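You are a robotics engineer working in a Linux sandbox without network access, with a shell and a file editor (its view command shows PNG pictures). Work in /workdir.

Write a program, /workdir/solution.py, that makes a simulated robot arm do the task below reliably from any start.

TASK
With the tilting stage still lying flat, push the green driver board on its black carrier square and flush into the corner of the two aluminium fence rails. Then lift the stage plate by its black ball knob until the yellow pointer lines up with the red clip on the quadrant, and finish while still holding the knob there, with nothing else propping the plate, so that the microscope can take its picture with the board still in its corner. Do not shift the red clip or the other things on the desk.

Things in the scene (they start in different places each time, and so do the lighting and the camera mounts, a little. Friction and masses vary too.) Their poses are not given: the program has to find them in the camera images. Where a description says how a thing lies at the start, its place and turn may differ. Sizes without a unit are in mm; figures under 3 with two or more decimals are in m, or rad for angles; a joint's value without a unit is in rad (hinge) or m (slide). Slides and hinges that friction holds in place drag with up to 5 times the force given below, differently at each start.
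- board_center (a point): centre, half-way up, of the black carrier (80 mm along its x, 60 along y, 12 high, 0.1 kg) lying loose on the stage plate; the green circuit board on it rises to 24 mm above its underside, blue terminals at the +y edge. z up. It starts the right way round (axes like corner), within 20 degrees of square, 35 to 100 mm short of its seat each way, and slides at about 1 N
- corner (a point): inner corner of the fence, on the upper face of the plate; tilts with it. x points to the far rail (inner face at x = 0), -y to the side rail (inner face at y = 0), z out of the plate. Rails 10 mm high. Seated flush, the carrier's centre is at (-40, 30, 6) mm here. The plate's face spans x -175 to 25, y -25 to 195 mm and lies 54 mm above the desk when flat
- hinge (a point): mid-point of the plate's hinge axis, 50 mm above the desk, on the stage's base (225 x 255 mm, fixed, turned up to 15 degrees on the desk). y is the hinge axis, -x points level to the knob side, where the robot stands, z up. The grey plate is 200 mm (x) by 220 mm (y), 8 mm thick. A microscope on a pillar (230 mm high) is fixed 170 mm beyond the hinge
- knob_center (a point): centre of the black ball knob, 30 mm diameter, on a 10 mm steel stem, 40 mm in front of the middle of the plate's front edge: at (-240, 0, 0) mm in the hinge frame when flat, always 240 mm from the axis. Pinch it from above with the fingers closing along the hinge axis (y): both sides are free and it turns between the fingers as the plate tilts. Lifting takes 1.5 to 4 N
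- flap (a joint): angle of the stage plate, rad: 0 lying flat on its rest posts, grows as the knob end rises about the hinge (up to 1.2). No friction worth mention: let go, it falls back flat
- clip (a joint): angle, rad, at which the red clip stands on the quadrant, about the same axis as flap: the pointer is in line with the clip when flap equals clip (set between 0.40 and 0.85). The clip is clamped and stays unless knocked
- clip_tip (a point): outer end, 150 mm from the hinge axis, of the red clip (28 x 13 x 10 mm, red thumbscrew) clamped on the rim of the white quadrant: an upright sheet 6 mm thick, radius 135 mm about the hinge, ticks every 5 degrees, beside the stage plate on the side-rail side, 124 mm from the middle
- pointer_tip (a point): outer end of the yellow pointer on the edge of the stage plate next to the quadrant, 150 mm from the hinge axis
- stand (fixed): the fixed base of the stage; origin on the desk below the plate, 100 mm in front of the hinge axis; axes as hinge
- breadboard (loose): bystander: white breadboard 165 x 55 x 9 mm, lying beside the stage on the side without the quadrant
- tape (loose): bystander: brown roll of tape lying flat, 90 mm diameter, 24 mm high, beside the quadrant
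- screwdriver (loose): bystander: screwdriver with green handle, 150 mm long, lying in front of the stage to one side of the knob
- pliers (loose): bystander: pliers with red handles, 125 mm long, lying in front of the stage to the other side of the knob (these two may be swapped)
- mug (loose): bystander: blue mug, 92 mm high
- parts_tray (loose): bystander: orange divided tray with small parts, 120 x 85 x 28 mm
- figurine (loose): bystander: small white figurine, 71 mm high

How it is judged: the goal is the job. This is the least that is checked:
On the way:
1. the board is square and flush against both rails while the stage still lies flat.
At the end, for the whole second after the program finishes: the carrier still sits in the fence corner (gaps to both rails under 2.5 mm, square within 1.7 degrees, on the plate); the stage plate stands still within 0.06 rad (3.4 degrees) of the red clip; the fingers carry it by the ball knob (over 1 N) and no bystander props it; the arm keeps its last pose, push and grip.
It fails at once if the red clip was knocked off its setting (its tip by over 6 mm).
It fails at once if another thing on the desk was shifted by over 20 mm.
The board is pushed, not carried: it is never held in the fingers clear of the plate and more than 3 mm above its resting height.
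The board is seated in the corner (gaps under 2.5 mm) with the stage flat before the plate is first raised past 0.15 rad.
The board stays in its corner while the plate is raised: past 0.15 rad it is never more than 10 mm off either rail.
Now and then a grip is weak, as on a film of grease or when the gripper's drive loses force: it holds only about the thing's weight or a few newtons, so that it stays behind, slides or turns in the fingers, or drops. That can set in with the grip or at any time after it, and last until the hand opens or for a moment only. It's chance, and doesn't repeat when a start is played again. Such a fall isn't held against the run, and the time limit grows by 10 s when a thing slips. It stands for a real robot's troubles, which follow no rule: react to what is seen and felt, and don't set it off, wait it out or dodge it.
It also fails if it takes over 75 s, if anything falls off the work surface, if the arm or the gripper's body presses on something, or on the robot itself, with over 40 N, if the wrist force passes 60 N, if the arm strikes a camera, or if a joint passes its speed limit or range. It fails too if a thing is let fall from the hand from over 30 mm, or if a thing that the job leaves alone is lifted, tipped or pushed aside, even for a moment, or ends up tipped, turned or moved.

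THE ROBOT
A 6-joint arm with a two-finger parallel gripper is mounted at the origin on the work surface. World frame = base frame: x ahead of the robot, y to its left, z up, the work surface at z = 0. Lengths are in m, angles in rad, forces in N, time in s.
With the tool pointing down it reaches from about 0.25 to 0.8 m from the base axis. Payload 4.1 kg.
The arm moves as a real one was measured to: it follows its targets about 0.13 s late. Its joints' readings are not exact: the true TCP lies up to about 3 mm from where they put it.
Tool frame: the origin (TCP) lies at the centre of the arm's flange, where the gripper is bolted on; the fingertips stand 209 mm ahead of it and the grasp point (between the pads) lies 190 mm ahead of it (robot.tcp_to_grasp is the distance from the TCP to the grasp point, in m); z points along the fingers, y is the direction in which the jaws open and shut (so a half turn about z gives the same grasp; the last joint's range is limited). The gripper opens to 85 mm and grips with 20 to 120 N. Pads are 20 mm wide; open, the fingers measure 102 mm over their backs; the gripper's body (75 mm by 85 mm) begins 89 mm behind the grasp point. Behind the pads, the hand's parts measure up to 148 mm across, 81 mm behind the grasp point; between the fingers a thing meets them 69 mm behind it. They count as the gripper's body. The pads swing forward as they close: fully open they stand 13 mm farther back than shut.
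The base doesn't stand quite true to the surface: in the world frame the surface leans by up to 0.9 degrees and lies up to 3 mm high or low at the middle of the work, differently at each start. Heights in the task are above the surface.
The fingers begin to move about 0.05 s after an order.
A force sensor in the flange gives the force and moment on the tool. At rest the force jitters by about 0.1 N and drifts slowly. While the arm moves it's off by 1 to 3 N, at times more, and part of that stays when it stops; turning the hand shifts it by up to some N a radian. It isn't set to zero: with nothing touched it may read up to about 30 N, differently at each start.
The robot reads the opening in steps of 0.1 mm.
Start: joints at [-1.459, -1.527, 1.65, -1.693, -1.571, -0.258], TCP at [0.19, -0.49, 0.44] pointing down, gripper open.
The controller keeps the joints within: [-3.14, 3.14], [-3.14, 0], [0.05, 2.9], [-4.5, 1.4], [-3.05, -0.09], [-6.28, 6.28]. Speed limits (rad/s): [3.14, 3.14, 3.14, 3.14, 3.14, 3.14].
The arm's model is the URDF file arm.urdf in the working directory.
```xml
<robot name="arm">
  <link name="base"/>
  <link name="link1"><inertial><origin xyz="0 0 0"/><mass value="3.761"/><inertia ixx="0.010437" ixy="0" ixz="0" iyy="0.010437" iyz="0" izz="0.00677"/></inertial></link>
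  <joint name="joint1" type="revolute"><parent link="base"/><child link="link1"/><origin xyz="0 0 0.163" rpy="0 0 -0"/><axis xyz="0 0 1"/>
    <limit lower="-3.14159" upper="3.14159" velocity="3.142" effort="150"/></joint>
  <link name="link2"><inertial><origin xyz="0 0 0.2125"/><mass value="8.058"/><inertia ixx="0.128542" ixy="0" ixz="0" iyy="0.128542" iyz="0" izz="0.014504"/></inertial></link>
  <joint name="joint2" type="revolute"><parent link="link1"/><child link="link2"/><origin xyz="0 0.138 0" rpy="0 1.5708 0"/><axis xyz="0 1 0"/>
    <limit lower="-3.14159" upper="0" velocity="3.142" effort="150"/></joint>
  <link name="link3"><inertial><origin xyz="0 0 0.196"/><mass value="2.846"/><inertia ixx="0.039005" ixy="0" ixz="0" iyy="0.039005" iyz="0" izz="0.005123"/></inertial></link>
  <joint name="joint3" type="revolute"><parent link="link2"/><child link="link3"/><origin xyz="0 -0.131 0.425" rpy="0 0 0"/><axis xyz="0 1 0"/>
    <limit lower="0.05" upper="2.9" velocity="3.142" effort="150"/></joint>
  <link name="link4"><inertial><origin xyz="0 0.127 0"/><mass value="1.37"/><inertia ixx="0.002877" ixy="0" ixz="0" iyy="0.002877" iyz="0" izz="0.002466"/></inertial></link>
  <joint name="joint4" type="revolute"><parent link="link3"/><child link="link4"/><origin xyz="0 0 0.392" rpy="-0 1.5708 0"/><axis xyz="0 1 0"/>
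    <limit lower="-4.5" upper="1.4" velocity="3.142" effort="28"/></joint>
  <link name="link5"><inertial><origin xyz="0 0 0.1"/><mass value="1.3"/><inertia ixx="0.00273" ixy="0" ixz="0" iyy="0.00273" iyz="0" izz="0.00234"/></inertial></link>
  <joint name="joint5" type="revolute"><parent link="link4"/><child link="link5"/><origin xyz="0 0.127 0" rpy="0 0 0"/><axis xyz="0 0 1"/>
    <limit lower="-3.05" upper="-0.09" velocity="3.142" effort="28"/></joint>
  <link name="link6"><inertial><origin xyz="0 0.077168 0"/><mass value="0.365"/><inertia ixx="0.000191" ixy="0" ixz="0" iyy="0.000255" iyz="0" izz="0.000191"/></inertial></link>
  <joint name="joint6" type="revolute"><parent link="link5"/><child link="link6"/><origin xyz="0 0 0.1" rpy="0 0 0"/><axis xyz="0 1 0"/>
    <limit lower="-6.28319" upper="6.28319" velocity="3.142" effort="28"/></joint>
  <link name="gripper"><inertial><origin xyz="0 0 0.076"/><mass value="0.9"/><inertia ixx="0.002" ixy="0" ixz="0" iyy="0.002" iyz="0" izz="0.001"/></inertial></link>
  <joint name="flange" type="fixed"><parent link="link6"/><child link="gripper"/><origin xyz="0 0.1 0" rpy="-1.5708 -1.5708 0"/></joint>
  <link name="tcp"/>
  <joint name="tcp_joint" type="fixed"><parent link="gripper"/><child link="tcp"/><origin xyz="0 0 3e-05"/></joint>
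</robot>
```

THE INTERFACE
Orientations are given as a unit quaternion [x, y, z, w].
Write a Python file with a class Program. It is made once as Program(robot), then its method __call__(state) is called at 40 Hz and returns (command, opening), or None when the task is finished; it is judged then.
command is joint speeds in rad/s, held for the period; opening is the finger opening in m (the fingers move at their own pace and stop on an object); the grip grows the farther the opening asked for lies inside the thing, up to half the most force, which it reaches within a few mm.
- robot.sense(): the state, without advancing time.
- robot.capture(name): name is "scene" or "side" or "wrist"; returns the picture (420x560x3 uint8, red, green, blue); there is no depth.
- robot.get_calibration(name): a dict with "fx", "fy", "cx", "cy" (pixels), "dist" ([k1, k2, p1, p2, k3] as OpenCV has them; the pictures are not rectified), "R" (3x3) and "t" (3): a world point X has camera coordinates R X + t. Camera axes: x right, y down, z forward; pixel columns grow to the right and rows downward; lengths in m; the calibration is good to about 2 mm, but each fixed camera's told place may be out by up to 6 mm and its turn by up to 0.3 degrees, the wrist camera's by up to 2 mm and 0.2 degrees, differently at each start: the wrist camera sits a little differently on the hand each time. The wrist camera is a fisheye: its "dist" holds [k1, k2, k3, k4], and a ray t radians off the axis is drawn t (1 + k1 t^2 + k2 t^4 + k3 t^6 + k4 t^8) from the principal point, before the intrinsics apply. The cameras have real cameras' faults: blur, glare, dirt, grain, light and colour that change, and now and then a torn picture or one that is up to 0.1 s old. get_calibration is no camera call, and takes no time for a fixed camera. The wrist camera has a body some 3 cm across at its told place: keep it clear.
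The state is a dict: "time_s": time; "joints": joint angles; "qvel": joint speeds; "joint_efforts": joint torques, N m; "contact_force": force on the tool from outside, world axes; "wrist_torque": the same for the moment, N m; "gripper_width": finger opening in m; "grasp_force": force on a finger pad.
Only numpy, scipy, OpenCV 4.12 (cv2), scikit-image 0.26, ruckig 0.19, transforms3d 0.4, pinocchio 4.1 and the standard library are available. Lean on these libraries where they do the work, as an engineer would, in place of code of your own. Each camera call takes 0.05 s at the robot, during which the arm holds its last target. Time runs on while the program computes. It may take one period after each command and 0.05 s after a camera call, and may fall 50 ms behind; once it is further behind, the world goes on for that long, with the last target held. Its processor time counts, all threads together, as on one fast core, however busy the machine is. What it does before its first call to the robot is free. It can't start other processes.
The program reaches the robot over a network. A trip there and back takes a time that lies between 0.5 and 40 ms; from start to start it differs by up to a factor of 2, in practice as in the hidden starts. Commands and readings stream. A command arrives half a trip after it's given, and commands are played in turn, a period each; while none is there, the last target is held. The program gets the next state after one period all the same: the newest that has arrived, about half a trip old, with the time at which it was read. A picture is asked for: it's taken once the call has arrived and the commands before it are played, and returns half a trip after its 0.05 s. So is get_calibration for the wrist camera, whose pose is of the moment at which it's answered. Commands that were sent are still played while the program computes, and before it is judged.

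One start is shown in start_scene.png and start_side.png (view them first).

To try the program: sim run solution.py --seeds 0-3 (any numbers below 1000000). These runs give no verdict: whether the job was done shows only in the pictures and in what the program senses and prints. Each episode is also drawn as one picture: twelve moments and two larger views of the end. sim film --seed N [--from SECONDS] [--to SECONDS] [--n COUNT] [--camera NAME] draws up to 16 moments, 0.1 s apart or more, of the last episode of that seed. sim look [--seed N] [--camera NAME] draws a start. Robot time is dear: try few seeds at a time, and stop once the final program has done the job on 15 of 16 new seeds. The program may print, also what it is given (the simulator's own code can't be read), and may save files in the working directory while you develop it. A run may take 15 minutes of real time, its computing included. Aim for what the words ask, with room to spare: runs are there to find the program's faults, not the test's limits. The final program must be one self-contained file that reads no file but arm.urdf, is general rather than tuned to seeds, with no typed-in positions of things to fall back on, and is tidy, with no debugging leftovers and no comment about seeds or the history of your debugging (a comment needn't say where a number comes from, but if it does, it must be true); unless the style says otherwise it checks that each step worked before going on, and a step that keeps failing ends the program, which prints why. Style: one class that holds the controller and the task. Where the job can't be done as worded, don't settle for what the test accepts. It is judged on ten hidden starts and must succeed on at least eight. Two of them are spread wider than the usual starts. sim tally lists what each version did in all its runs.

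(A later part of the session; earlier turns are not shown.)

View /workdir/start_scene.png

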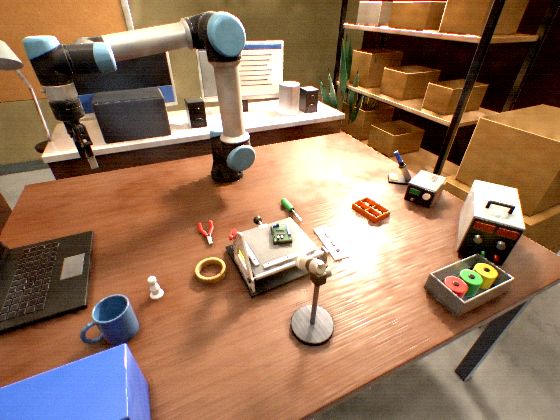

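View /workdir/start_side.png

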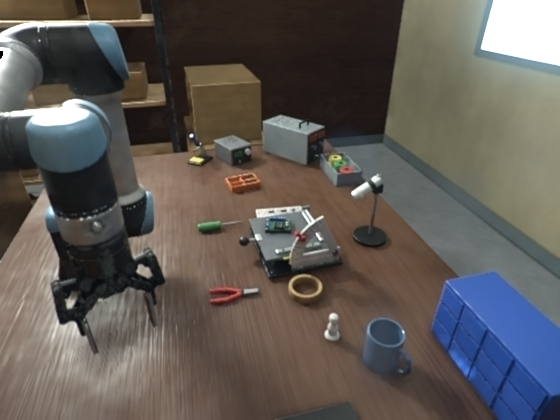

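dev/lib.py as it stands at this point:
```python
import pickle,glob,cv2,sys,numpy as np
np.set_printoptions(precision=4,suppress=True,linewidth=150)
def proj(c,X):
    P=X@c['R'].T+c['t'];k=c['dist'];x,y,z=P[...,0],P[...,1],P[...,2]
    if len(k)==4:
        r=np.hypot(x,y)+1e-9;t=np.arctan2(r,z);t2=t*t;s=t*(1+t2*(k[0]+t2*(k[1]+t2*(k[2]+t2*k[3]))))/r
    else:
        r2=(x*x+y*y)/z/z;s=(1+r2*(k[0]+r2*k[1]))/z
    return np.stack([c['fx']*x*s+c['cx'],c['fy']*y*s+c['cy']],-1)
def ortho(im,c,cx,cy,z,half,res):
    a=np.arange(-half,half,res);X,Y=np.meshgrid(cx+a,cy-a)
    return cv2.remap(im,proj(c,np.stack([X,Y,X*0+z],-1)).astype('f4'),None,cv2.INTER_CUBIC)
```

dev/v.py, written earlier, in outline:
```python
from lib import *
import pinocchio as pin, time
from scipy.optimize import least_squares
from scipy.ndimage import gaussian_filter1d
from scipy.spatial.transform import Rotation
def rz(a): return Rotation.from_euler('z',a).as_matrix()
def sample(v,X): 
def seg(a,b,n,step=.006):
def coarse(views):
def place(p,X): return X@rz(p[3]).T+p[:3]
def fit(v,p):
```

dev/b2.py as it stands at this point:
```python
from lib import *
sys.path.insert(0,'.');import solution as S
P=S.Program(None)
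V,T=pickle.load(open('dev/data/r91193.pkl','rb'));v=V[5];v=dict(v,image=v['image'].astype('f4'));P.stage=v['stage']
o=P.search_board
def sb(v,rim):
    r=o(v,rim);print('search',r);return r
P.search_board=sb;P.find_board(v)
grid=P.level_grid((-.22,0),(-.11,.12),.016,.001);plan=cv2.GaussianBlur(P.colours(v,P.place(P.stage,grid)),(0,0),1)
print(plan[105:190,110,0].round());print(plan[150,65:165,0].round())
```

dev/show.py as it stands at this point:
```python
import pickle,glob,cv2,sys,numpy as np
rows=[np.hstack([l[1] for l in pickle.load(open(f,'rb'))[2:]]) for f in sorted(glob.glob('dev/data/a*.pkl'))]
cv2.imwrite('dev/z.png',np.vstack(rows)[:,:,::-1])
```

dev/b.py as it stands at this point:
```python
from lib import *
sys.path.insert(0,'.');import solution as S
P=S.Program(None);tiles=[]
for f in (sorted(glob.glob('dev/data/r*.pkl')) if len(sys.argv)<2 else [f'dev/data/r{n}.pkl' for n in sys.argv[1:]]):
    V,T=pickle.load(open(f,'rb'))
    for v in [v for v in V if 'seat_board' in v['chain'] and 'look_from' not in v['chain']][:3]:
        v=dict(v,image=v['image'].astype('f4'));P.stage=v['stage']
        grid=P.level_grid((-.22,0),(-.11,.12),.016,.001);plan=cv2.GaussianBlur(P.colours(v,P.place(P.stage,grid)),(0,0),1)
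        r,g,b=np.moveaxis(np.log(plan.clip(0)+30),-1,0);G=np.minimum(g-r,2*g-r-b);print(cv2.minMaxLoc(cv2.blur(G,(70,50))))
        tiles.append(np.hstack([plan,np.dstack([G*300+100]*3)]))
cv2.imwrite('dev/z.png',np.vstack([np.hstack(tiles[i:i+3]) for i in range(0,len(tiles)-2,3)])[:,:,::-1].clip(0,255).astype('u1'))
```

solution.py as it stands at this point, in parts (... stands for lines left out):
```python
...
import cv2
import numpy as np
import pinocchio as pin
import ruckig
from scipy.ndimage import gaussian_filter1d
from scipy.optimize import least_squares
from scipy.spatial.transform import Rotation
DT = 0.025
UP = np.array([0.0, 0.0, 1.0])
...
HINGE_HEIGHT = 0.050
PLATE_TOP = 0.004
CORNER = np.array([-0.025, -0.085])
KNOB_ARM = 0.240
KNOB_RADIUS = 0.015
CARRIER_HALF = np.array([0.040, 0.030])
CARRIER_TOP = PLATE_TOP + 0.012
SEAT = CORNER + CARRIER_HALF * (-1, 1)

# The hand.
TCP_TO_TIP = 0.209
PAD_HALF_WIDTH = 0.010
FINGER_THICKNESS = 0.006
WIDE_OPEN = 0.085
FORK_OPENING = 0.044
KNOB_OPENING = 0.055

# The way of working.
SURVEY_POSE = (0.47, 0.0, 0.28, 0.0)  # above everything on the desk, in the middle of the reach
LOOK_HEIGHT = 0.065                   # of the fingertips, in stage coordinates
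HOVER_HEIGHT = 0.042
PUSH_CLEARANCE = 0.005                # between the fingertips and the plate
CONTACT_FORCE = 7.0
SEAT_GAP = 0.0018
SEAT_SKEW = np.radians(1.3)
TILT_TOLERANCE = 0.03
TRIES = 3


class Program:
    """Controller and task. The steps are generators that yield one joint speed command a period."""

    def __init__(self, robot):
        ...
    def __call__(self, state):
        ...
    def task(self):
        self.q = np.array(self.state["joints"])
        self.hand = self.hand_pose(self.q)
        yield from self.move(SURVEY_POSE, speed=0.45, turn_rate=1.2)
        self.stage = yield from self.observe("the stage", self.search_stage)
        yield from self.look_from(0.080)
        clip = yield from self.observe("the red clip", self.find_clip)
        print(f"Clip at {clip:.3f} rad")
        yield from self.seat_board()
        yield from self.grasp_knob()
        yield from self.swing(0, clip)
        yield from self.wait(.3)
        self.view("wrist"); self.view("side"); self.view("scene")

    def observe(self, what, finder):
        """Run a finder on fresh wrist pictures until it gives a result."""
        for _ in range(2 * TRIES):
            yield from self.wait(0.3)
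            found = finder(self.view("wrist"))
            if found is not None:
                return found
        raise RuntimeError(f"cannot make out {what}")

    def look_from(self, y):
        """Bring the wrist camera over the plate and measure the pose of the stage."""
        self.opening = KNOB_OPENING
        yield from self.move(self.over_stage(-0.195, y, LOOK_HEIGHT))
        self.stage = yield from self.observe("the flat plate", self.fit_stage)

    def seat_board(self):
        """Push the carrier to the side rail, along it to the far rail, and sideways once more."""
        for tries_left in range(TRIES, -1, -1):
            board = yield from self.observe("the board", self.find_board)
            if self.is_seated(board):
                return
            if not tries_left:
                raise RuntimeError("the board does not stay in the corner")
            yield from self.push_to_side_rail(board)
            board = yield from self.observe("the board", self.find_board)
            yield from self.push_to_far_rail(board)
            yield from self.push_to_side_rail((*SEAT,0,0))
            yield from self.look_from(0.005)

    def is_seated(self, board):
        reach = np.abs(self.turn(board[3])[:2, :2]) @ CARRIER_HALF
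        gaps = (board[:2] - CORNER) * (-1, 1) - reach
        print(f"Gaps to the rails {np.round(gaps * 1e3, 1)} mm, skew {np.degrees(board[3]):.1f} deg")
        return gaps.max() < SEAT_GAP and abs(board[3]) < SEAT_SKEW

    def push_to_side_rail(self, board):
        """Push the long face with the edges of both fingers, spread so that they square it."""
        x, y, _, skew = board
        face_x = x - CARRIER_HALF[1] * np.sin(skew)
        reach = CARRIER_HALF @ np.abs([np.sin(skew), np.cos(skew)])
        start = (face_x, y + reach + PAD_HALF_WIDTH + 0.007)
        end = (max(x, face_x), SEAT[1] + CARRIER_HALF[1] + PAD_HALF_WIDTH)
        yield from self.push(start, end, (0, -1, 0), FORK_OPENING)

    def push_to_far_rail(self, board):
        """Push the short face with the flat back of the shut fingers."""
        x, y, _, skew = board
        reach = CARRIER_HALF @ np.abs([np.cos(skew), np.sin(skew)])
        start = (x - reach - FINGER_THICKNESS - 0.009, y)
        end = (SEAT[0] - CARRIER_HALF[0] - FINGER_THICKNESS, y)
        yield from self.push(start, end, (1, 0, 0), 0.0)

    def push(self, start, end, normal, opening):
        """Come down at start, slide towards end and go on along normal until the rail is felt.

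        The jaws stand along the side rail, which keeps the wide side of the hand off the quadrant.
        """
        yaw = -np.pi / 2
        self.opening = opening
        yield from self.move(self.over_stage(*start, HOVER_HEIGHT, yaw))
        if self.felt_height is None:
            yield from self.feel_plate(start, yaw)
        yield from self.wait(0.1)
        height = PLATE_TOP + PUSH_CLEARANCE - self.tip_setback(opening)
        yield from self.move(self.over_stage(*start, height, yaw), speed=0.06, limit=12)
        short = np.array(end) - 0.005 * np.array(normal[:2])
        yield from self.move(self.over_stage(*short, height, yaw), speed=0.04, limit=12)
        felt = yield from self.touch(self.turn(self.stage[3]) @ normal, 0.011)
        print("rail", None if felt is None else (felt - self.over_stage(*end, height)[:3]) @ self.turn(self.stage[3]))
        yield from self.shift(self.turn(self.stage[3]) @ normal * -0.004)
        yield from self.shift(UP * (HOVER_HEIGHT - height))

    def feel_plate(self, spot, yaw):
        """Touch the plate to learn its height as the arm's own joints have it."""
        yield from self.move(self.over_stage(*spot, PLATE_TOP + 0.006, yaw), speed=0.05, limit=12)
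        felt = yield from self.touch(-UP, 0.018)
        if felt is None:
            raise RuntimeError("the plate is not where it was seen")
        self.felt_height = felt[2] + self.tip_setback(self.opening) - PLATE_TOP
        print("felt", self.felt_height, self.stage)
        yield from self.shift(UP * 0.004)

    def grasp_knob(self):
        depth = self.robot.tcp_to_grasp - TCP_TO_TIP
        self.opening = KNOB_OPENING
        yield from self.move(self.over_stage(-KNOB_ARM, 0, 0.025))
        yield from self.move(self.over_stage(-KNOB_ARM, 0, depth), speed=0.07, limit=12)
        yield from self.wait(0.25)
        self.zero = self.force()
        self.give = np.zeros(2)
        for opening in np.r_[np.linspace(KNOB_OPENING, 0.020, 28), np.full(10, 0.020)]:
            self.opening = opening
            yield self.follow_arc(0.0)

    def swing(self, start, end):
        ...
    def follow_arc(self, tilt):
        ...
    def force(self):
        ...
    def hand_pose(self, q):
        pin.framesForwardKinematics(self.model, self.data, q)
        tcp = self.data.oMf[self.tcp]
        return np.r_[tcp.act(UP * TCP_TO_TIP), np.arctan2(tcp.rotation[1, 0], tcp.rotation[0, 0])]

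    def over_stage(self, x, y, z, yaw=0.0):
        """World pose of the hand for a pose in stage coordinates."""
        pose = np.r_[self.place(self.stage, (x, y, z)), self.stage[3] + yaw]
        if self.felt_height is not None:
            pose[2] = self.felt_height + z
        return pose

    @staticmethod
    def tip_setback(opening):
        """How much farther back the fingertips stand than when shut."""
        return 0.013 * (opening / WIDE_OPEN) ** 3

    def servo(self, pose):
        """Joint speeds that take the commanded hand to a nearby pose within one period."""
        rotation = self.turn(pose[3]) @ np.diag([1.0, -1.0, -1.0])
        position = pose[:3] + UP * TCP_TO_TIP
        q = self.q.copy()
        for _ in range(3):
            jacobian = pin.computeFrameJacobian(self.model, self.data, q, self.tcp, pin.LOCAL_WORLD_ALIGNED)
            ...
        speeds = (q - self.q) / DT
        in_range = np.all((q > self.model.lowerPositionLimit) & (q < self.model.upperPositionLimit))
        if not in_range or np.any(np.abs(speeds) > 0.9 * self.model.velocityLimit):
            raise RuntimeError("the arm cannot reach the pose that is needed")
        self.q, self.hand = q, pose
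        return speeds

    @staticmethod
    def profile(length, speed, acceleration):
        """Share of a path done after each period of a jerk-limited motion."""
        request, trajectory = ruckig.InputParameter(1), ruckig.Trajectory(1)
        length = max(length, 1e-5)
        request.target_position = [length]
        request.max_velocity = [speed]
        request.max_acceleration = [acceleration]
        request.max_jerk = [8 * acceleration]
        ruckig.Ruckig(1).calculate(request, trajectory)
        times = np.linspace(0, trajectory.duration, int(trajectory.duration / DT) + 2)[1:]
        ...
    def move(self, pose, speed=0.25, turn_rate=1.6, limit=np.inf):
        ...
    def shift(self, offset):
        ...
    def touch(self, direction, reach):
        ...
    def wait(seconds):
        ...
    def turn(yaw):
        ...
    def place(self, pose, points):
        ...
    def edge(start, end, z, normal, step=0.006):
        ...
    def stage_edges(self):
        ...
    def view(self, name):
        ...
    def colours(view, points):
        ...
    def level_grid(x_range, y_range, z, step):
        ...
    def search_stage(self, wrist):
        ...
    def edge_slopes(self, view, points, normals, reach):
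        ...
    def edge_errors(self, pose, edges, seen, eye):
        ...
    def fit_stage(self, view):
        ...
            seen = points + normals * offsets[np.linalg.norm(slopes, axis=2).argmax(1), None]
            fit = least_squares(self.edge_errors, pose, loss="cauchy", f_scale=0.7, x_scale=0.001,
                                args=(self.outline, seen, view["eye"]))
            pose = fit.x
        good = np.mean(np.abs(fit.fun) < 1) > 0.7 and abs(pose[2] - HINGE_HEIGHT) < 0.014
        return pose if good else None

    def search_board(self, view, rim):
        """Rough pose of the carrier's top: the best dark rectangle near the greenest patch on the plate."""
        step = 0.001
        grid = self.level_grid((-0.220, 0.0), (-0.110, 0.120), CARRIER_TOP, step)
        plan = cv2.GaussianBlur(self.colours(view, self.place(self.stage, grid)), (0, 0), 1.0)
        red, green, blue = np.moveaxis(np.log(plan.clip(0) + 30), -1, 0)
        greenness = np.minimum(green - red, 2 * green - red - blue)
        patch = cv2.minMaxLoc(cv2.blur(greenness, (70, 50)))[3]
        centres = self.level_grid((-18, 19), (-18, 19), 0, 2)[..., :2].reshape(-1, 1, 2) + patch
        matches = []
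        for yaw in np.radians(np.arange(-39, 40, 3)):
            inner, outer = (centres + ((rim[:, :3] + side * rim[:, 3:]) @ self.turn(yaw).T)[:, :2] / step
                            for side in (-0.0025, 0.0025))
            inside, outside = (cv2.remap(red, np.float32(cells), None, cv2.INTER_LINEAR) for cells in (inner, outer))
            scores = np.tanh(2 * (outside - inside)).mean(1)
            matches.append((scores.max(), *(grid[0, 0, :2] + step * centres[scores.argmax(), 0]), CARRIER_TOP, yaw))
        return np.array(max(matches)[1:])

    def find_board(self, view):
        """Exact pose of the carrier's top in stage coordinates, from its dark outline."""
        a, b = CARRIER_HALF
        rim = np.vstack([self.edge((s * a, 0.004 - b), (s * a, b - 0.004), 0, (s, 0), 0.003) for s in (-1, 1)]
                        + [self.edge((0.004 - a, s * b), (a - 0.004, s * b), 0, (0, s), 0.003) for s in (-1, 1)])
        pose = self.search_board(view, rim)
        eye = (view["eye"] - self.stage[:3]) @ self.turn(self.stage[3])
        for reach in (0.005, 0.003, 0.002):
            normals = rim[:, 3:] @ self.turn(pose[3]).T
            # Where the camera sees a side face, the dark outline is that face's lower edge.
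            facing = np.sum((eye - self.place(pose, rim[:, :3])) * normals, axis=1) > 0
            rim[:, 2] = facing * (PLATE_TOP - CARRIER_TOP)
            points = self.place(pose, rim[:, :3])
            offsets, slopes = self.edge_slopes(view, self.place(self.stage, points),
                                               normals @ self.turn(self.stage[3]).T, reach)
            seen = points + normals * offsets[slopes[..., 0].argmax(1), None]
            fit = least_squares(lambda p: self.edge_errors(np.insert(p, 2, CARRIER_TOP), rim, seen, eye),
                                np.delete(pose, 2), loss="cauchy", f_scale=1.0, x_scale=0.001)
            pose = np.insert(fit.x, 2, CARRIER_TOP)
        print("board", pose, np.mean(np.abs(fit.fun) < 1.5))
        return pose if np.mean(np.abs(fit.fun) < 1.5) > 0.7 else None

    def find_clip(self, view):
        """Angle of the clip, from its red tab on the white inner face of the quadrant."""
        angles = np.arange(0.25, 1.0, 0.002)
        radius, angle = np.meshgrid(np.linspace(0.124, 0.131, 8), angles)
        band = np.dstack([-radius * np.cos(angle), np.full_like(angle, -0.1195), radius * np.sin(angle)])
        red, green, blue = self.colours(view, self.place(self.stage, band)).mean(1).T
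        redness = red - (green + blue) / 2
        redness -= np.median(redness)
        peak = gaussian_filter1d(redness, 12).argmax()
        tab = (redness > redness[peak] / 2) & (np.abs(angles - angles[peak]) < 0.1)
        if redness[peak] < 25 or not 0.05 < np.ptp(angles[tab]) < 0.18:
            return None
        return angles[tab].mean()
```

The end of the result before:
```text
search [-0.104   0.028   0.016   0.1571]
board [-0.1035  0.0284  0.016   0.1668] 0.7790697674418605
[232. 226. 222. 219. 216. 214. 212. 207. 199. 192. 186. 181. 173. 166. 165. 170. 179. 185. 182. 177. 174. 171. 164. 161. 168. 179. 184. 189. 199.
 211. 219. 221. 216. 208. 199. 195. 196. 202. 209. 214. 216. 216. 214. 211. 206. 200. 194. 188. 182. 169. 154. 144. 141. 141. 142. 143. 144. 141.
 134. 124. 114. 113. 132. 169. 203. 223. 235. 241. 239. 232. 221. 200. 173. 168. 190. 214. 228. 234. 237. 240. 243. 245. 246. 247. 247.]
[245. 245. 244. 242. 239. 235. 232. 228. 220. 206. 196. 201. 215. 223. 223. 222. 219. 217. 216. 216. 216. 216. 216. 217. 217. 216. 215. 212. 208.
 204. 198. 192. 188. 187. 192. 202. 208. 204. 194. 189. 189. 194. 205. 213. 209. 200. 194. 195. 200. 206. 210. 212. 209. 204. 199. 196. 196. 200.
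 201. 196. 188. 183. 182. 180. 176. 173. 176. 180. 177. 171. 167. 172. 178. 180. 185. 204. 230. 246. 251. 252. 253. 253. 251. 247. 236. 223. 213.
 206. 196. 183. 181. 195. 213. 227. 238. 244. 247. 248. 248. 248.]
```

```bash
cd /workdir; python3 - <<'E'
s=open('solution.py').read()
s=s.replace('''                            for side in (-0.0025, 0.0025))
            inside, outside = (cv2.remap(red, np.float32(cells), None, cv2.INTER_LINEAR) for cells in (inner, outer))
            scores = np.tanh(2 * (outside - inside)).mean(1)''','''                            for side in (-0.005, 0.001))
            inside, outside = (cv2.remap(tint, np.float32(cells), None, cv2.INTER_LINEAR) for cells in (inner, outer))
            scores = np.tanh(3 * (inside - outside)).mean(1)''')
s=s.replace('''        greenness = np.minimum(green - red, 2 * green - red - blue)
''','''        tint = green - red  # high on the green board and on its blue terminals
        greenness = np.minimum(tint, 2 * green - red - blue)
''').replace("the best dark rectangle near","the best coloured rectangle near")
open('solution.py','w').write(s)
E
cat > dev/b.py <<'E'
from lib import *
sys.path.insert(0,'.');import solution as S
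import v as vv
P=S.Program(None);tiles=[];W=[]
if len(sys.argv)<2:
  for f in sorted(glob.glob('dev/data/a*.pkl')):
    L=pickle.load(open(f,'rb'));V=[(l[1].astype('f4'),l[2]) for l in L];p=vv.fit(V[3],vv.coarse(V[:3]))
    for k in (3,4): W.append(dict(V[k][1],image=V[k][0],stage=p,eye=-V[k][1]['R'].T@V[k][1]['t']))
for f in (sorted(glob.glob('dev/data/r*.pkl')) if len(sys.argv)<2 else [f'dev/data/r{n}.pkl' for n in sys.argv[1:]]):
    V,T=pickle.load(open(f,'rb'))
    W+=[v for v in V if 'seat_board' in v['chain'] and 'look_from' not in v['chain']][:3]
o=P.search_board
def sb(v,rim):
    r=o(v,rim);print('search',r,end=' ');return r
P.search_board=sb
for v in W:
        v=dict(v,image=v['image'].astype('f4'));P.stage=v['stage']
        grid=P.level_grid((-.2,0),(-.11,.09),.016,.0006);plan=P.colours(v,P.place(P.stage,grid)).clip(0,255).astype('u1')
        b=P.find_board(v);print(b)
        if b is not None:
            c=(P.place(b,[(.04,.03,0),(-.04,.03,0),(-.04,-.03,0),(.04,-.03,0)])-grid[0,0])[:,:2]/.0006
            cv2.polylines(plan,[np.int32(c*16)],True,(255,0,0),1,cv2.LINE_AA,4)
        tiles.append(plan)
while len(tiles)%6: tiles.append(tiles[0]*0)
cv2.imwrite('dev/z.png',np.vstack([np.hstack(tiles[i:i+6]) for i in range(0,len(tiles),6)])[:,:,::-1])
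E
python3 dev/b.py | grep search
```

View /workdir/dev/z.png

```text
search [-0.111   0.03    0.016  -0.2618] board [-0.1115  0.0269  0.016  -0.2966] 0.8255813953488372
search [-0.112   0.033   0.016  -0.2618] board [-0.1128  0.0298  0.016  -0.3014] 0.9069767441860465
search [-0.106   0.039   0.016   0.1571] board [-0.1046  0.0378  0.016   0.1537] 0.8837209302325582
search [-0.107   0.041   0.016   0.1571] board [-0.1057  0.0402  0.016   0.1477] 0.872093023255814
search [-0.12   0.011  0.016  0.   ] board [-0.1206  0.0108  0.016  -0.052 ] 0.9418604651162791
search [-0.121   0.01    0.016  -0.0524] board [-0.1193  0.0109  0.016  -0.0531] 0.7790697674418605
search [-0.127   0.011   0.016  -0.2094] board [-0.1274  0.0097  0.016  -0.227 ] 0.8488372093023255
search [-0.129   0.012   0.016  -0.2094] board [-0.1286  0.0104  0.016  -0.2277] 0.8372093023255814
search [-0.111   0.029   0.016  -0.2618] board [-0.1117  0.0272  0.016  -0.3026] 0.8372093023255814
search [-0.111   0.029   0.016  -0.2618] board [-0.1117  0.0272  0.016  -0.3042] 0.7790697674418605
search [-0.111   0.029   0.016  -0.2618] board [-0.1117  0.0272  0.016  -0.3037] 0.8255813953488372
search [-0.104   0.042   0.016   0.1571] board [-0.1051  0.039   0.016   0.1498] 0.9651162790697675
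search [-0.106 -0.056  0.016  0.   ] board [-0.1055 -0.053   0.016   0.0022] 0.9883720930232558
search [-0.063 -0.055  0.016  0.   ] board [-0.0631 -0.0511  0.016   0.0027] 0.8255813953488372
search [-0.12    0.011   0.016  -0.0524] board [-0.1244  0.0106  0.016  -0.0528] 0.9883720930232558
search [-0.116 -0.059  0.016  0.   ] board [-0.1206 -0.0554  0.016   0.0046] 0.9534883720930233
search [-0.065 -0.055  0.016  0.   ] board [-0.0649 -0.055   0.016   0.0088] 0.9302325581395349
```

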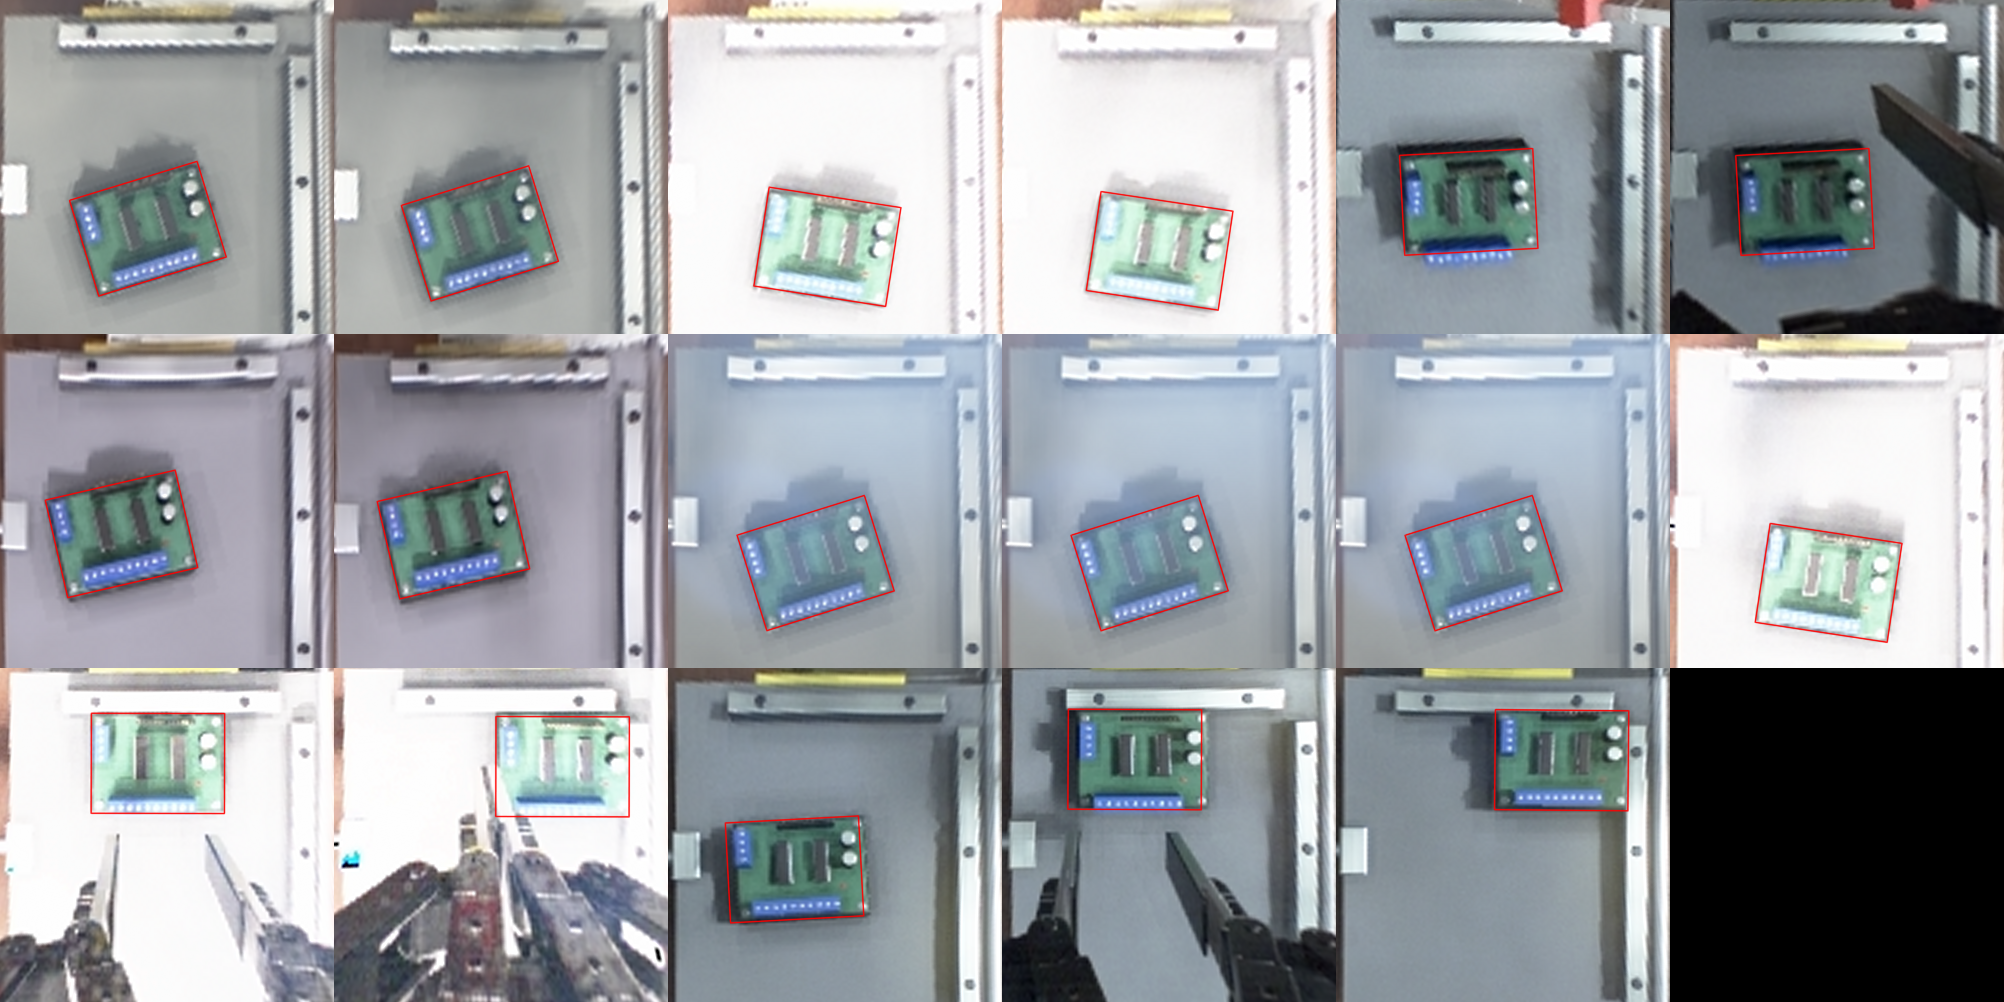

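```bash
cd /workdir; python3 - <<'E'
s=open('solution.py').read()
a=s.index('    def search_board');b=s.index('    def find_clip')
s=s[:a]+'''    def find_board(self, view):
        """Pose of the carrier's top in stage coordinates: by its colour first, then by its dark outline."""
        grid = self.level_grid((-0.220, 0.0), (-0.110, 0.120), CARRIER_TOP, 0.001)
        red, green, blue = np.moveaxis(np.log(self.colours(view, self.place(self.stage, grid)).clip(0) + 30), -1, 0)
        tint = cv2.GaussianBlur(green - red, (0, 0), 1.0)  # high on the board and on its blue terminals
        greenness = cv2.blur(np.minimum(tint, 2 * green - red - blue), (70, 50))
        column, row = cv2.minMaxLoc(greenness)[3]
        a, b = CARRIER_HALF
        rim = np.vstack([self.edge((s * a, 0.003 - b), (s * a, b - 0.003), 0, (s, 0), 0.002) for s in (-1, 1)]
                        + [self.edge((0.003 - a, s * b), (a - 0.003, s * b), 0, (0, s), 0.002) for s in (-1, 1)])

        def best_near(pose, field, sides, reach, turn_reach):
            """The pose at which field drops most evenly across the rim, between two offsets from it."""
            shifts = self.level_grid((-8, 9), (-8, 9), 0, 1).reshape(-1, 1, 3) * reach / 8
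            matches = []
            for yaw in pose[3] + np.radians(np.linspace(-turn_reach, turn_reach, 21)):
                lines = (self.place(np.r_[pose[:3], yaw], rim[:, :3] + side * rim[:, 3:]) for side in sides)
                cells = (np.float32(1e3 * (line + shifts - grid[0, 0])[..., :2]) for line in lines)
                inside, outside = (cv2.remap(field, cell, None, cv2.INTER_LINEAR) for cell in cells)
                scores = np.tanh(4 * (inside - outside)).mean(1)
                matches.append((scores.max(), *(pose[:3] + shifts[scores.argmax(), 0]), yaw))
            score, *best = max(matches)
            return score, np.array(best)

        colour_score, pose = best_near(np.r_[grid[row, column], 0], tint, (-0.005, 0.001), 0.016, 35)
        rough = pose
        # Where the camera sees a side face, the dark outline is that face's lower edge.
        sight = (view["eye"] - self.stage[:3]) @ self.turn(self.stage[3]) - self.place(pose, rim[:, :3])
        lean = np.sum(sight @ self.turn(pose[3]) * rim[:, 3:], axis=1) / sight[:, 2]
        rim[:, :3] += rim[:, 3:] * lean.clip(0)[:, None] * (CARRIER_TOP - PLATE_TOP)
        for reach, turn_reach in ((0.005, 5), (0.001, 1)):
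            edge_score, pose = best_near(pose, -red, (-0.001, 0.001), reach, turn_reach)
        print("board", pose, pose - rough, colour_score, edge_score)
        return pose if colour_score > 0.15 and edge_score > 0.15 else None

'''+s[b:]
open('solution.py','w').write(s)
s=open('dev/b.py').read()
s=s[:s.index('o=P.search')]+s[s.index('for v in W:\n        v=dict'):]
open('dev/b.py','w').write(s)
E
python3 dev/b.py | grep board
```

View /workdir/dev/z.png

```text
board [-0.1116  0.027   0.016  -0.2967] [ 0.0004 -0.002   0.     -0.0524] 0.38592967 0.61816084
board [-0.1127  0.0298  0.016  -0.3002] [-0.0008 -0.0032  0.      0.0052] 0.3806817 0.5764219
board [-0.1046  0.0378  0.016   0.1518] [ 0.0014 -0.0013  0.     -0.0314] 0.325875 0.55275935
board [-0.1057  0.0401  0.016   0.1449] [ 0.0013 -0.0009  0.     -0.0384] 0.32332063 0.5175135
board [-0.12    0.0109  0.016  -0.0454] [ 0.     -0.0001  0.     -0.0454] 0.4406943 0.6685141
board [-0.1192  0.0108  0.016  -0.0506] [0.0018 0.0008 0.     0.0105] 0.479126 0.6174745
board [-0.1275  0.0091  0.016  -0.2269] [-0.0005 -0.0019  0.      0.0175] 0.5240533 0.68260515
board [-0.1289  0.0099  0.016  -0.2321] [ 0.0001 -0.0021  0.     -0.0489] 0.51379144 0.66126215
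board [-0.1117  0.0275  0.016  -0.3037] [-0.0008 -0.0025  0.     -0.0593] 0.24583875 0.39121062
board [-0.1117  0.0275  0.016  -0.3037] [-0.0008 -0.0015  0.     -0.0593] 0.24385698 0.39070967
board [-0.1117  0.0274  0.016  -0.3037] [-0.0008 -0.0016  0.     -0.0593] 0.24275485 0.39353168
board [-0.1051  0.0391  0.016   0.1484] [-0.0011 -0.0029  0.     -0.0349] 0.29540133 0.47859833
board [-0.106 -0.053  0.016  0.   ] [0.    0.003 0.    0.   ] 0.35045686 0.63182926
board [-0.0621 -0.0595  0.016   0.0209] [ 0.0009 -0.0045  0.      0.0209] 0.41491616 0.3509573
board [-0.1245  0.0106  0.016  -0.0524] [-0.0045 -0.0004  0.      0.0087] 0.51161736 0.67516774
board [-0.12  -0.055  0.016  0.   ] [-0.004  0.004  0.     0.   ] 0.43988156 0.5555898
board [-0.0646 -0.055   0.016   0.0052] [0.0004 0.     0.     0.0052] 0.43392664 0.6927783
```

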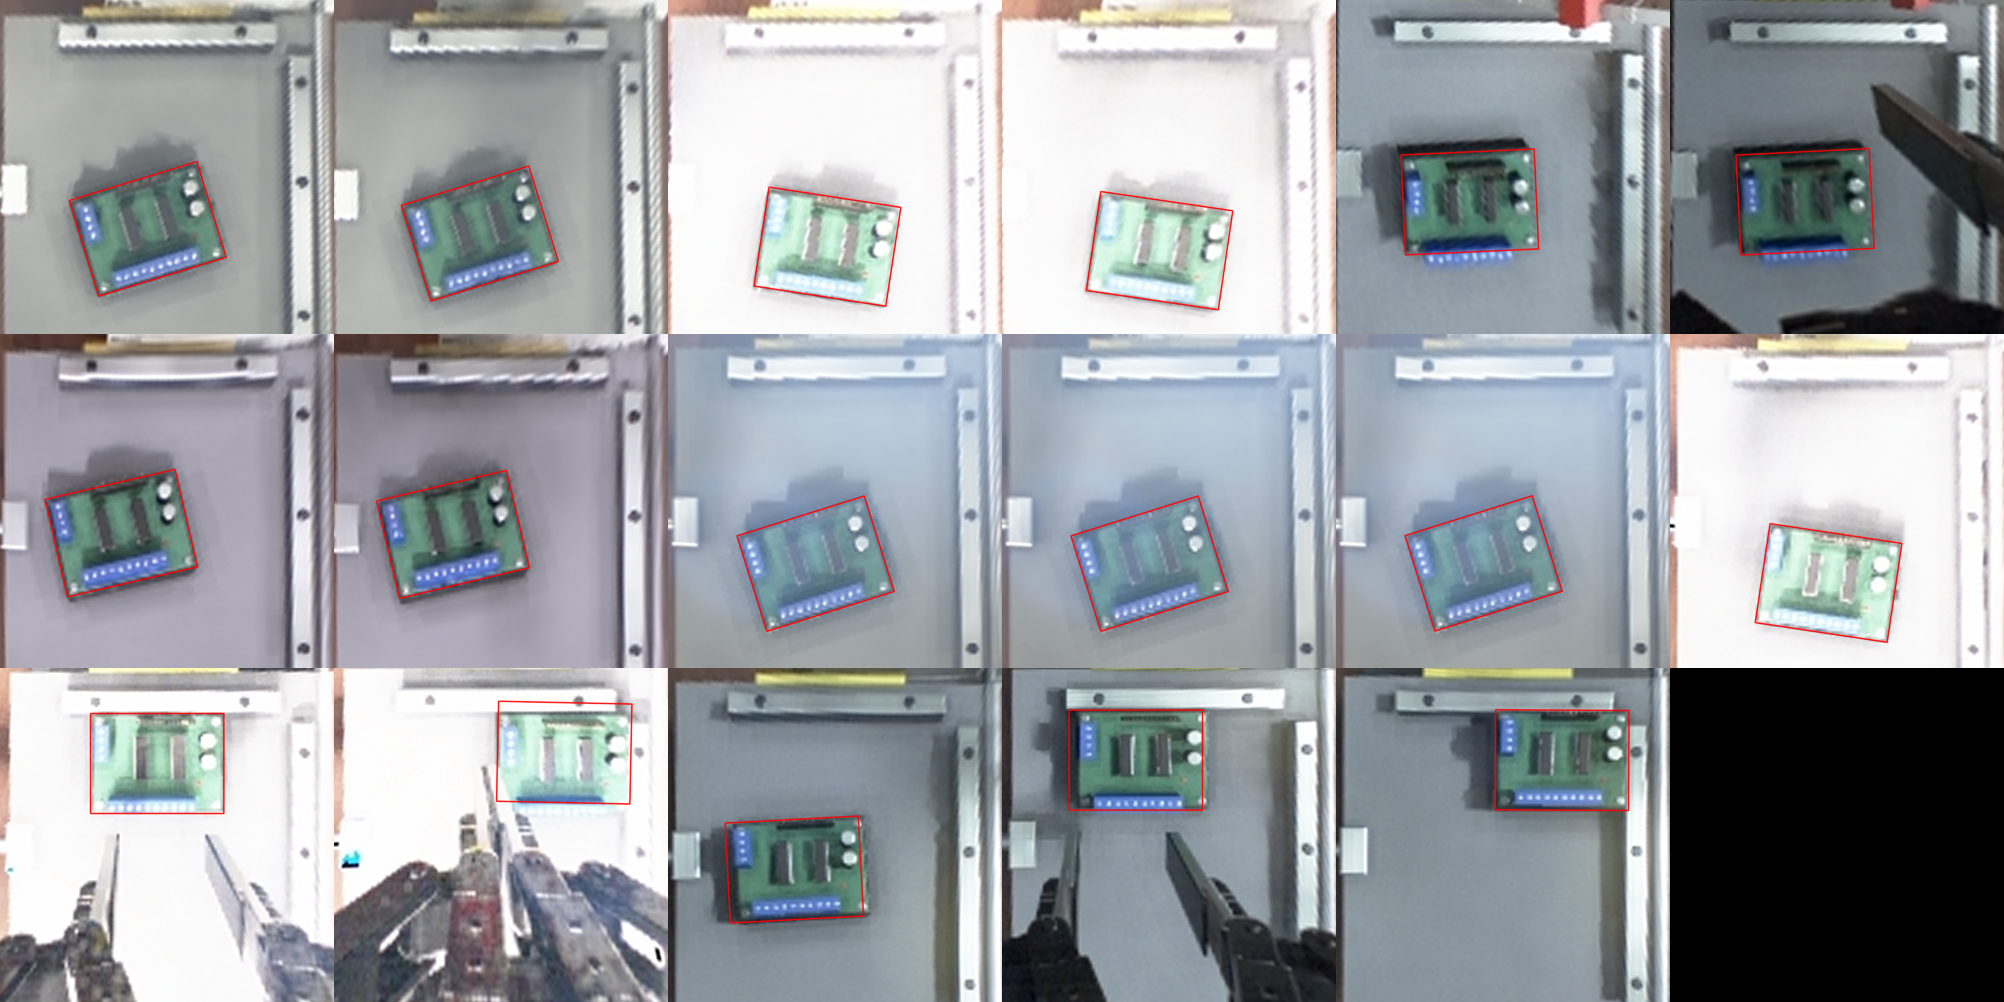

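```bash
cd /workdir; cat > dev/b2.py <<'E'
from lib import *
sys.path.insert(0,'.');import solution as S
P=S.Program(None)
V,T=pickle.load(open('dev/data/r95471.pkl','rb'));t=[]
for v in [V[3],V[5],V[6]]:
    v=dict(v,image=v['image'].astype('f4'));P.stage=V[5]['stage']
    grid=P.level_grid((-.2,-.06),(-.11,.06),.016,.00025);t.append(P.colours(v,P.place(P.stage,grid)))
    print((v['eye']-P.stage[:3])@P.turn(P.stage[3]))
cv2.imwrite('dev/z.png',(np.hstack(t)[:,:,::-1]*1.6).clip(0,255).astype('u1'))
E
python3 dev/b2.py
```

View /workdir/dev/z.png

```text
[-0.1089  0.0636  0.2594]
[-0.1089  0.0637  0.2594]
[-0.1482 -0.0952  0.2308]
```

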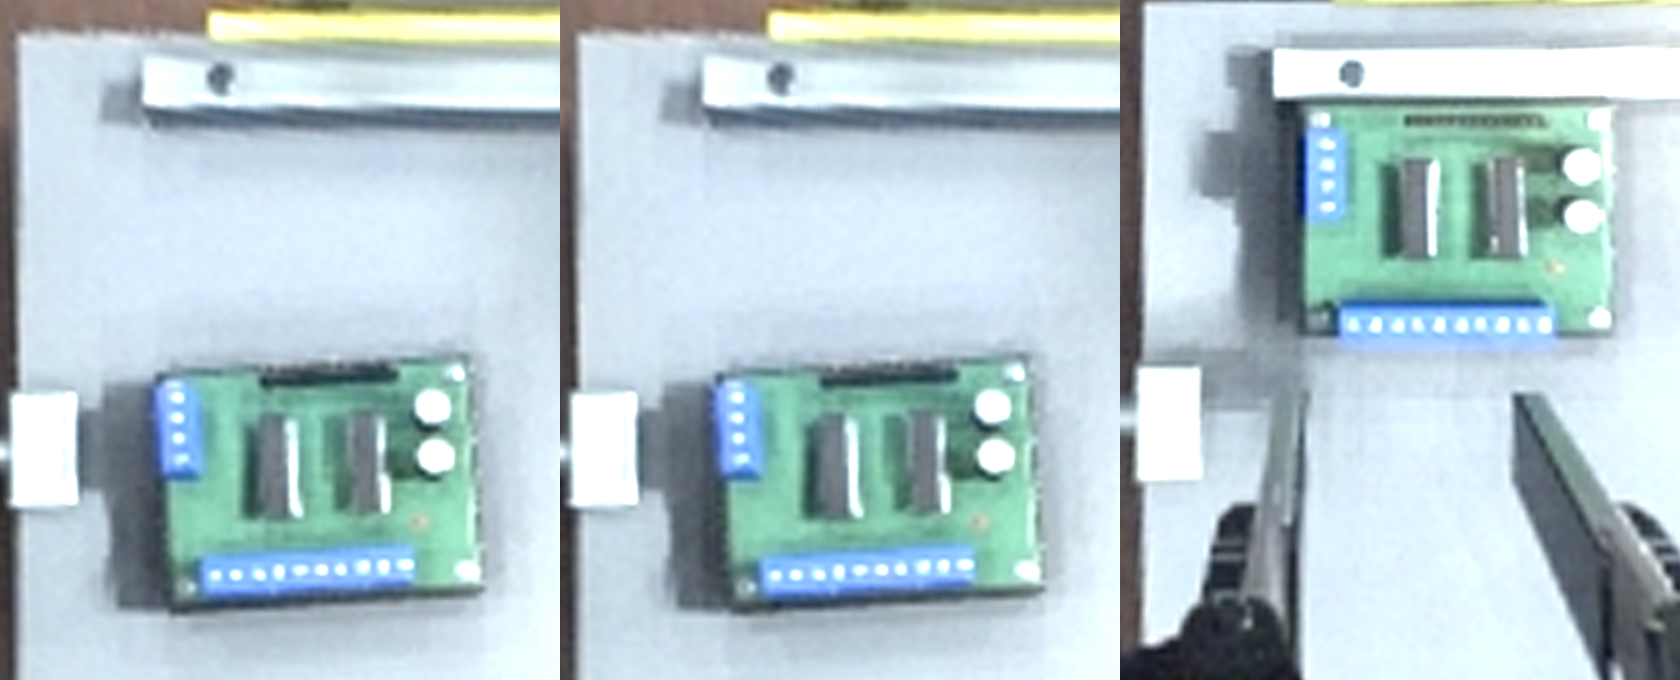

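```bash
cd /workdir; python3 - <<'E'
s=open('solution.py').read()
a=s.index('        def best_near');b=s.index('        # Where the camera sees')
s=s[:a]+'''        def contrast(pose, shifts, field, sides):
            """For each shift of the pose, how evenly field drops between two offsets from the rim."""
            lines = (self.place(pose, rim[:, :3] + side * rim[:, 3:]) for side in sides)
            cells = (np.float32(1e3 * (line + shifts - grid[0, 0])[..., :2]) for line in lines)
            inside, outside = (cv2.remap(field, cell, None, cv2.INTER_LINEAR) for cell in cells)
            return np.tanh(4 * (inside - outside)).mean(1)

        def best_near(pose, cues, reach, turn_reach):
            shifts = self.level_grid((-8, 9), (-8, 9), 0, 1).reshape(-1, 1, 3) * reach / 8
            matches = []
            for yaw in pose[3] + np.radians(np.linspace(-turn_reach, turn_reach, 21)):
                scores = sum(contrast(np.r_[pose[:3], yaw], shifts, *cue) for cue in cues)
                matches.append((scores.max(), *(pose[:3] + shifts[scores.argmax(), 0]), yaw))
            score, *best = max(matches)
            return score, np.array(best)

        colour, darkness = (tint, (-0.005, 0.0)), (-red, (-0.001, 0.001))
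        _, pose = best_near(np.r_[grid[row, column], 0], [colour], 0.016, 35)
'''+s[b:]
a=s.index('            edge_score, pose =');b=s.index('    def find_clip')
s=s[:a]+'''            score, pose = best_near(pose, [colour, darkness], reach, turn_reach)
        print("board", pose, score)
        return pose if score > 0.35 else None

'''+s[b:]
a=s.index('    def seat_board');b=s.index('    def push_to_side_rail')
s=s[:a]+'''    def seat_board(self, board):
        """Push until both rails were felt and the carrier is seen in the corner. Returns its pose there."""
        for _ in range(TRIES):
            rails_felt = yield from self.push_home(board)
            yield from self.look_from(0.005)
            board = yield from self.observe("the board", self.find_board)
            if rails_felt and self.agree(board, SEAT_POSE, 0.004, 2.5):
                return board
            print("The board is not seated yet")
        raise RuntimeError("the board does not go into the corner")

    def push_home(self, board):
        """Push the carrier to the side rail, along it to the far rail, and sideways once more."""
        if not (yield from self.push_to_side_rail(board)):
            return False
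        board = yield from self.observe("the board", self.find_board)
        return (yield from self.push_to_far_rail(board)) and (yield from self.push_to_side_rail(SEAT_POSE))

'''+s[b:]
s=s.replace("        yield from self.push(start, end, (0, -1, 0), FORK_OPENING)","        return (yield from self.push(start, end, (0, -1, 0), FORK_OPENING))")
s=s.replace("        yield from self.push(start, end, (1, 0, 0), 0.0)","        return (yield from self.push(start, end, (1, 0, 0), 0.0))")
a=s.index('        yaw = -np.pi / 2');b=s.index('    def grasp_knob')
s=s[:a]+'''        yaw = -np.pi / 2
        direction = self.turn(self.stage[3]) @ normal
        height = PLATE_TOP + PUSH_CLEARANCE - self.tip_setback(opening)
        short = np.array(end) - 0.005 * np.array(normal[:2])
        self.opening = opening
        yield from self.move(self.over_stage(*start, HOVER_HEIGHT, yaw))
        yield from self.wait(0.1)
        stop = None
        if ((self.felt_height is not None or (yield from self.feel_plate(start, yaw)))
                and (yield from self.probe(self.over_stage(*start, height, yaw), DESCENT_SPEED))
                and (yield from self.probe(self.over_stage(*short, height, yaw), PUSH_SPEED))):
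            stop = yield from self.touch(direction, 0.012)
        yield from self.move(np.r_[self.hand[:2], self.over_stage(0, 0, HOVER_HEIGHT, yaw)[2:]])
        print("rail", None if stop is None else (stop - self.over_stage(*end, height)[:3]) @ direction)
        return stop is not None

    def feel_plate(self, spot, yaw):
        """Touch the plate to learn its height as the arm's own joints have it."""
        if not (yield from self.probe(self.over_stage(*spot, PLATE_TOP + 0.005, yaw), DESCENT_SPEED)):
            return False
        stop = yield from self.touch(-UP, 0.017)
        if stop is None:
            raise RuntimeError("the plate is not where it was seen")
        self.felt_height = stop[2] + self.tip_setback(self.opening) - PLATE_TOP
        print("felt", self.felt_height, self.stage)
        return True

'''+s[b:]
s=s.replace("yield from self.move(self.over_stage(-KNOB_ARM, 0, depth), speed=0.07, limit=12)","yield from self.probe(self.over_stage(-KNOB_ARM, 0, depth), PUSH_SPEED)")
a=s.index('    def move(');b=s.index('    @staticmethod\n    def wait')
s=s[:a]+'''    def move(self, pose, speed=0.25, turn_rate=1.6):
        """Move the hand in a straight line."""
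        start = self.hand
        way = np.asarray(pose) - start
        length = max(np.linalg.norm(way[:3]), abs(way[3]) * speed / turn_rate)
        for share in self.profile(length, speed, 0.7):
            yield self.servo(start + share * way)

    def probe(self, pose, speed):
        """Move with a watch on the force. If something is in the way, back off and return False."""
        way, zero = (pose - self.hand)[:3], self.force()
        for command in self.move(pose, speed):
            yield command
            if np.linalg.norm(self.force() - zero) > OBSTACLE_FORCE:
                print("Something is in the way of the fingers")
                yield from self.back_off(way / np.linalg.norm(way))
                return False
        return True

    def touch(self, direction, reach):
        """Creep on until something resists, then back off. Returns where the hand was stopped, or None."""
        yield from self.wait(0.15)
        start, zero, stop = self.hand, self.force(), None
        for travel in np.arange(0, reach, CREEP_SPEED * DT):
            yield self.servo(start + np.r_[travel * direction, 0])
            if (zero - self.force()) @ direction > CONTACT_FORCE:
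                stop = self.hand_pose(self.state["joints"])[:3]
                break
        yield from self.back_off(direction)
        return stop

    def back_off(self, direction):
        """Take back at once what the command has run ahead of the arm, then leave the contact."""
        lead = (self.hand - self.hand_pose(self.state["joints"]))[:3] @ direction
        yield self.servo(self.hand - np.r_[lead * direction, 0])
        yield from self.move(self.hand - np.r_[0.003 * direction, 0])

'''+s[b:]
s=s.replace('''    @staticmethod
    def edge(start''','''    @staticmethod
    def agree(pose, other, distance, degrees):
        return np.abs(pose - other)[:2].max() < distance and abs(pose[3] - other[3]) < np.radians(degrees)

    @staticmethod
    def edge(start''')
s=s.replace("SEAT = CORNER + CARRIER_HALF * (-1, 1)","SEAT_POSE = np.r_[CORNER + CARRIER_HALF * (-1, 1), CARRIER_TOP, 0]").replace("SEAT[","SEAT_POSE[")
s=s.replace("HOVER_HEIGHT = 0.042","HOVER_HEIGHT = 0.038")
s=s.replace("SEAT_GAP = 0.0018\nSEAT_SKEW = np.radians(1.3)\n","OBSTACLE_FORCE = 10.0\nPUSH_SPEED = 0.035\nDESCENT_SPEED = 0.022\nCREEP_SPEED = 0.007\n")
s=s.replace("pin.framesForwardKinematics(self.model, self.data, q)","pin.framesForwardKinematics(self.model, self.data, np.asarray(q))")
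open('solution.py','w').write(s)
E
python3 dev/b.py | grep board
```

```text
board [-0.1115  0.0273  0.016  -0.2967] 0.92127824
board [-0.1126  0.03    0.016  -0.3002] 0.89653754
board [-0.1046  0.038   0.016   0.1536] 0.8317525
board [-0.1057  0.0403  0.016   0.1449] 0.81046665
board [-0.1201  0.0115  0.016  -0.0454] 1.0247164
board [-0.1194  0.0109  0.016  -0.0506] 1.012752
board [-0.1276  0.009   0.016  -0.2286] 1.1274987
board [-0.1289  0.0099  0.016  -0.2304] 1.1046144
board [-0.1116  0.0275  0.016  -0.3037] 0.5442766
board [-0.1116  0.0276  0.016  -0.3002] 0.54540455
board [-0.1116  0.0276  0.016  -0.3002] 0.54430985
board [-0.1051  0.0391  0.016   0.1484] 0.69105726
board [-0.1059 -0.053   0.016   0.    ] 0.8770812
board [-0.0615 -0.0519  0.016  -0.0157] 0.6109302
board [-0.1242  0.0106  0.016  -0.0541] 1.056353
board [-0.12  -0.055  0.016  0.   ] 0.8166421
board [-0.0647 -0.0549  0.016   0.0052] 1.0958861
```

```bash
cd /workdir; python3 - <<'E'
s=open('solution.py').read()
s=s.replace("        colour, darkness = (tint, (-0.005, 0.0)), (-red, (-0.001, 0.001))","        without_glints = cv2.morphologyEx(red, cv2.MORPH_OPEN, np.ones((5, 5)))\n        colour, darkness = (tint, (-0.005, 0.0)), (-without_glints, (-0.001, 0.001))")
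s=s.replace("        yield from self.seat_board()\n",'        board = yield from self.observe("the board", self.find_board)\n        yield from self.seat_board(board)\n')
s=s.replace("        yield from self.swing(0, clip)\n",'        self.view("wrist")\n        yield from self.swing(0, clip)\n')
open('solution.py','w').write(s)
E
python3 dev/b.py | grep board
```

```text
board [-0.1115  0.0273  0.016  -0.295 ] 0.9352908
board [-0.1126  0.0301  0.016  -0.295 ] 0.9242821
board [-0.1047  0.038   0.016   0.1553] 0.8690777
board [-0.1057  0.0403  0.016   0.1449] 0.82512355
board [-0.1204  0.0109  0.016  -0.0559] 1.030221
board [-0.1194  0.011   0.016  -0.0401] 0.96559155
board [-0.1275  0.0091  0.016  -0.2251] 1.1363425
board [-0.1289  0.0099  0.016  -0.2321] 1.1131603
board [-0.1116  0.0276  0.016  -0.3002] 0.5436171
board [-0.1116  0.0276  0.016  -0.3002] 0.5462069
board [-0.1116  0.0276  0.016  -0.3002] 0.54360884
board [-0.1051  0.0391  0.016   0.1484] 0.7199134
board [-0.1057 -0.0535  0.016  -0.0017] 0.89650685
board [-0.0615 -0.052   0.016  -0.007 ] 0.6233753
board [-0.1237  0.0105  0.016  -0.0506] 0.9904228
board [-0.1161 -0.0554  0.016  -0.0035] 0.84026814
board [-0.0649 -0.0549  0.016   0.0087] 1.0403476
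```

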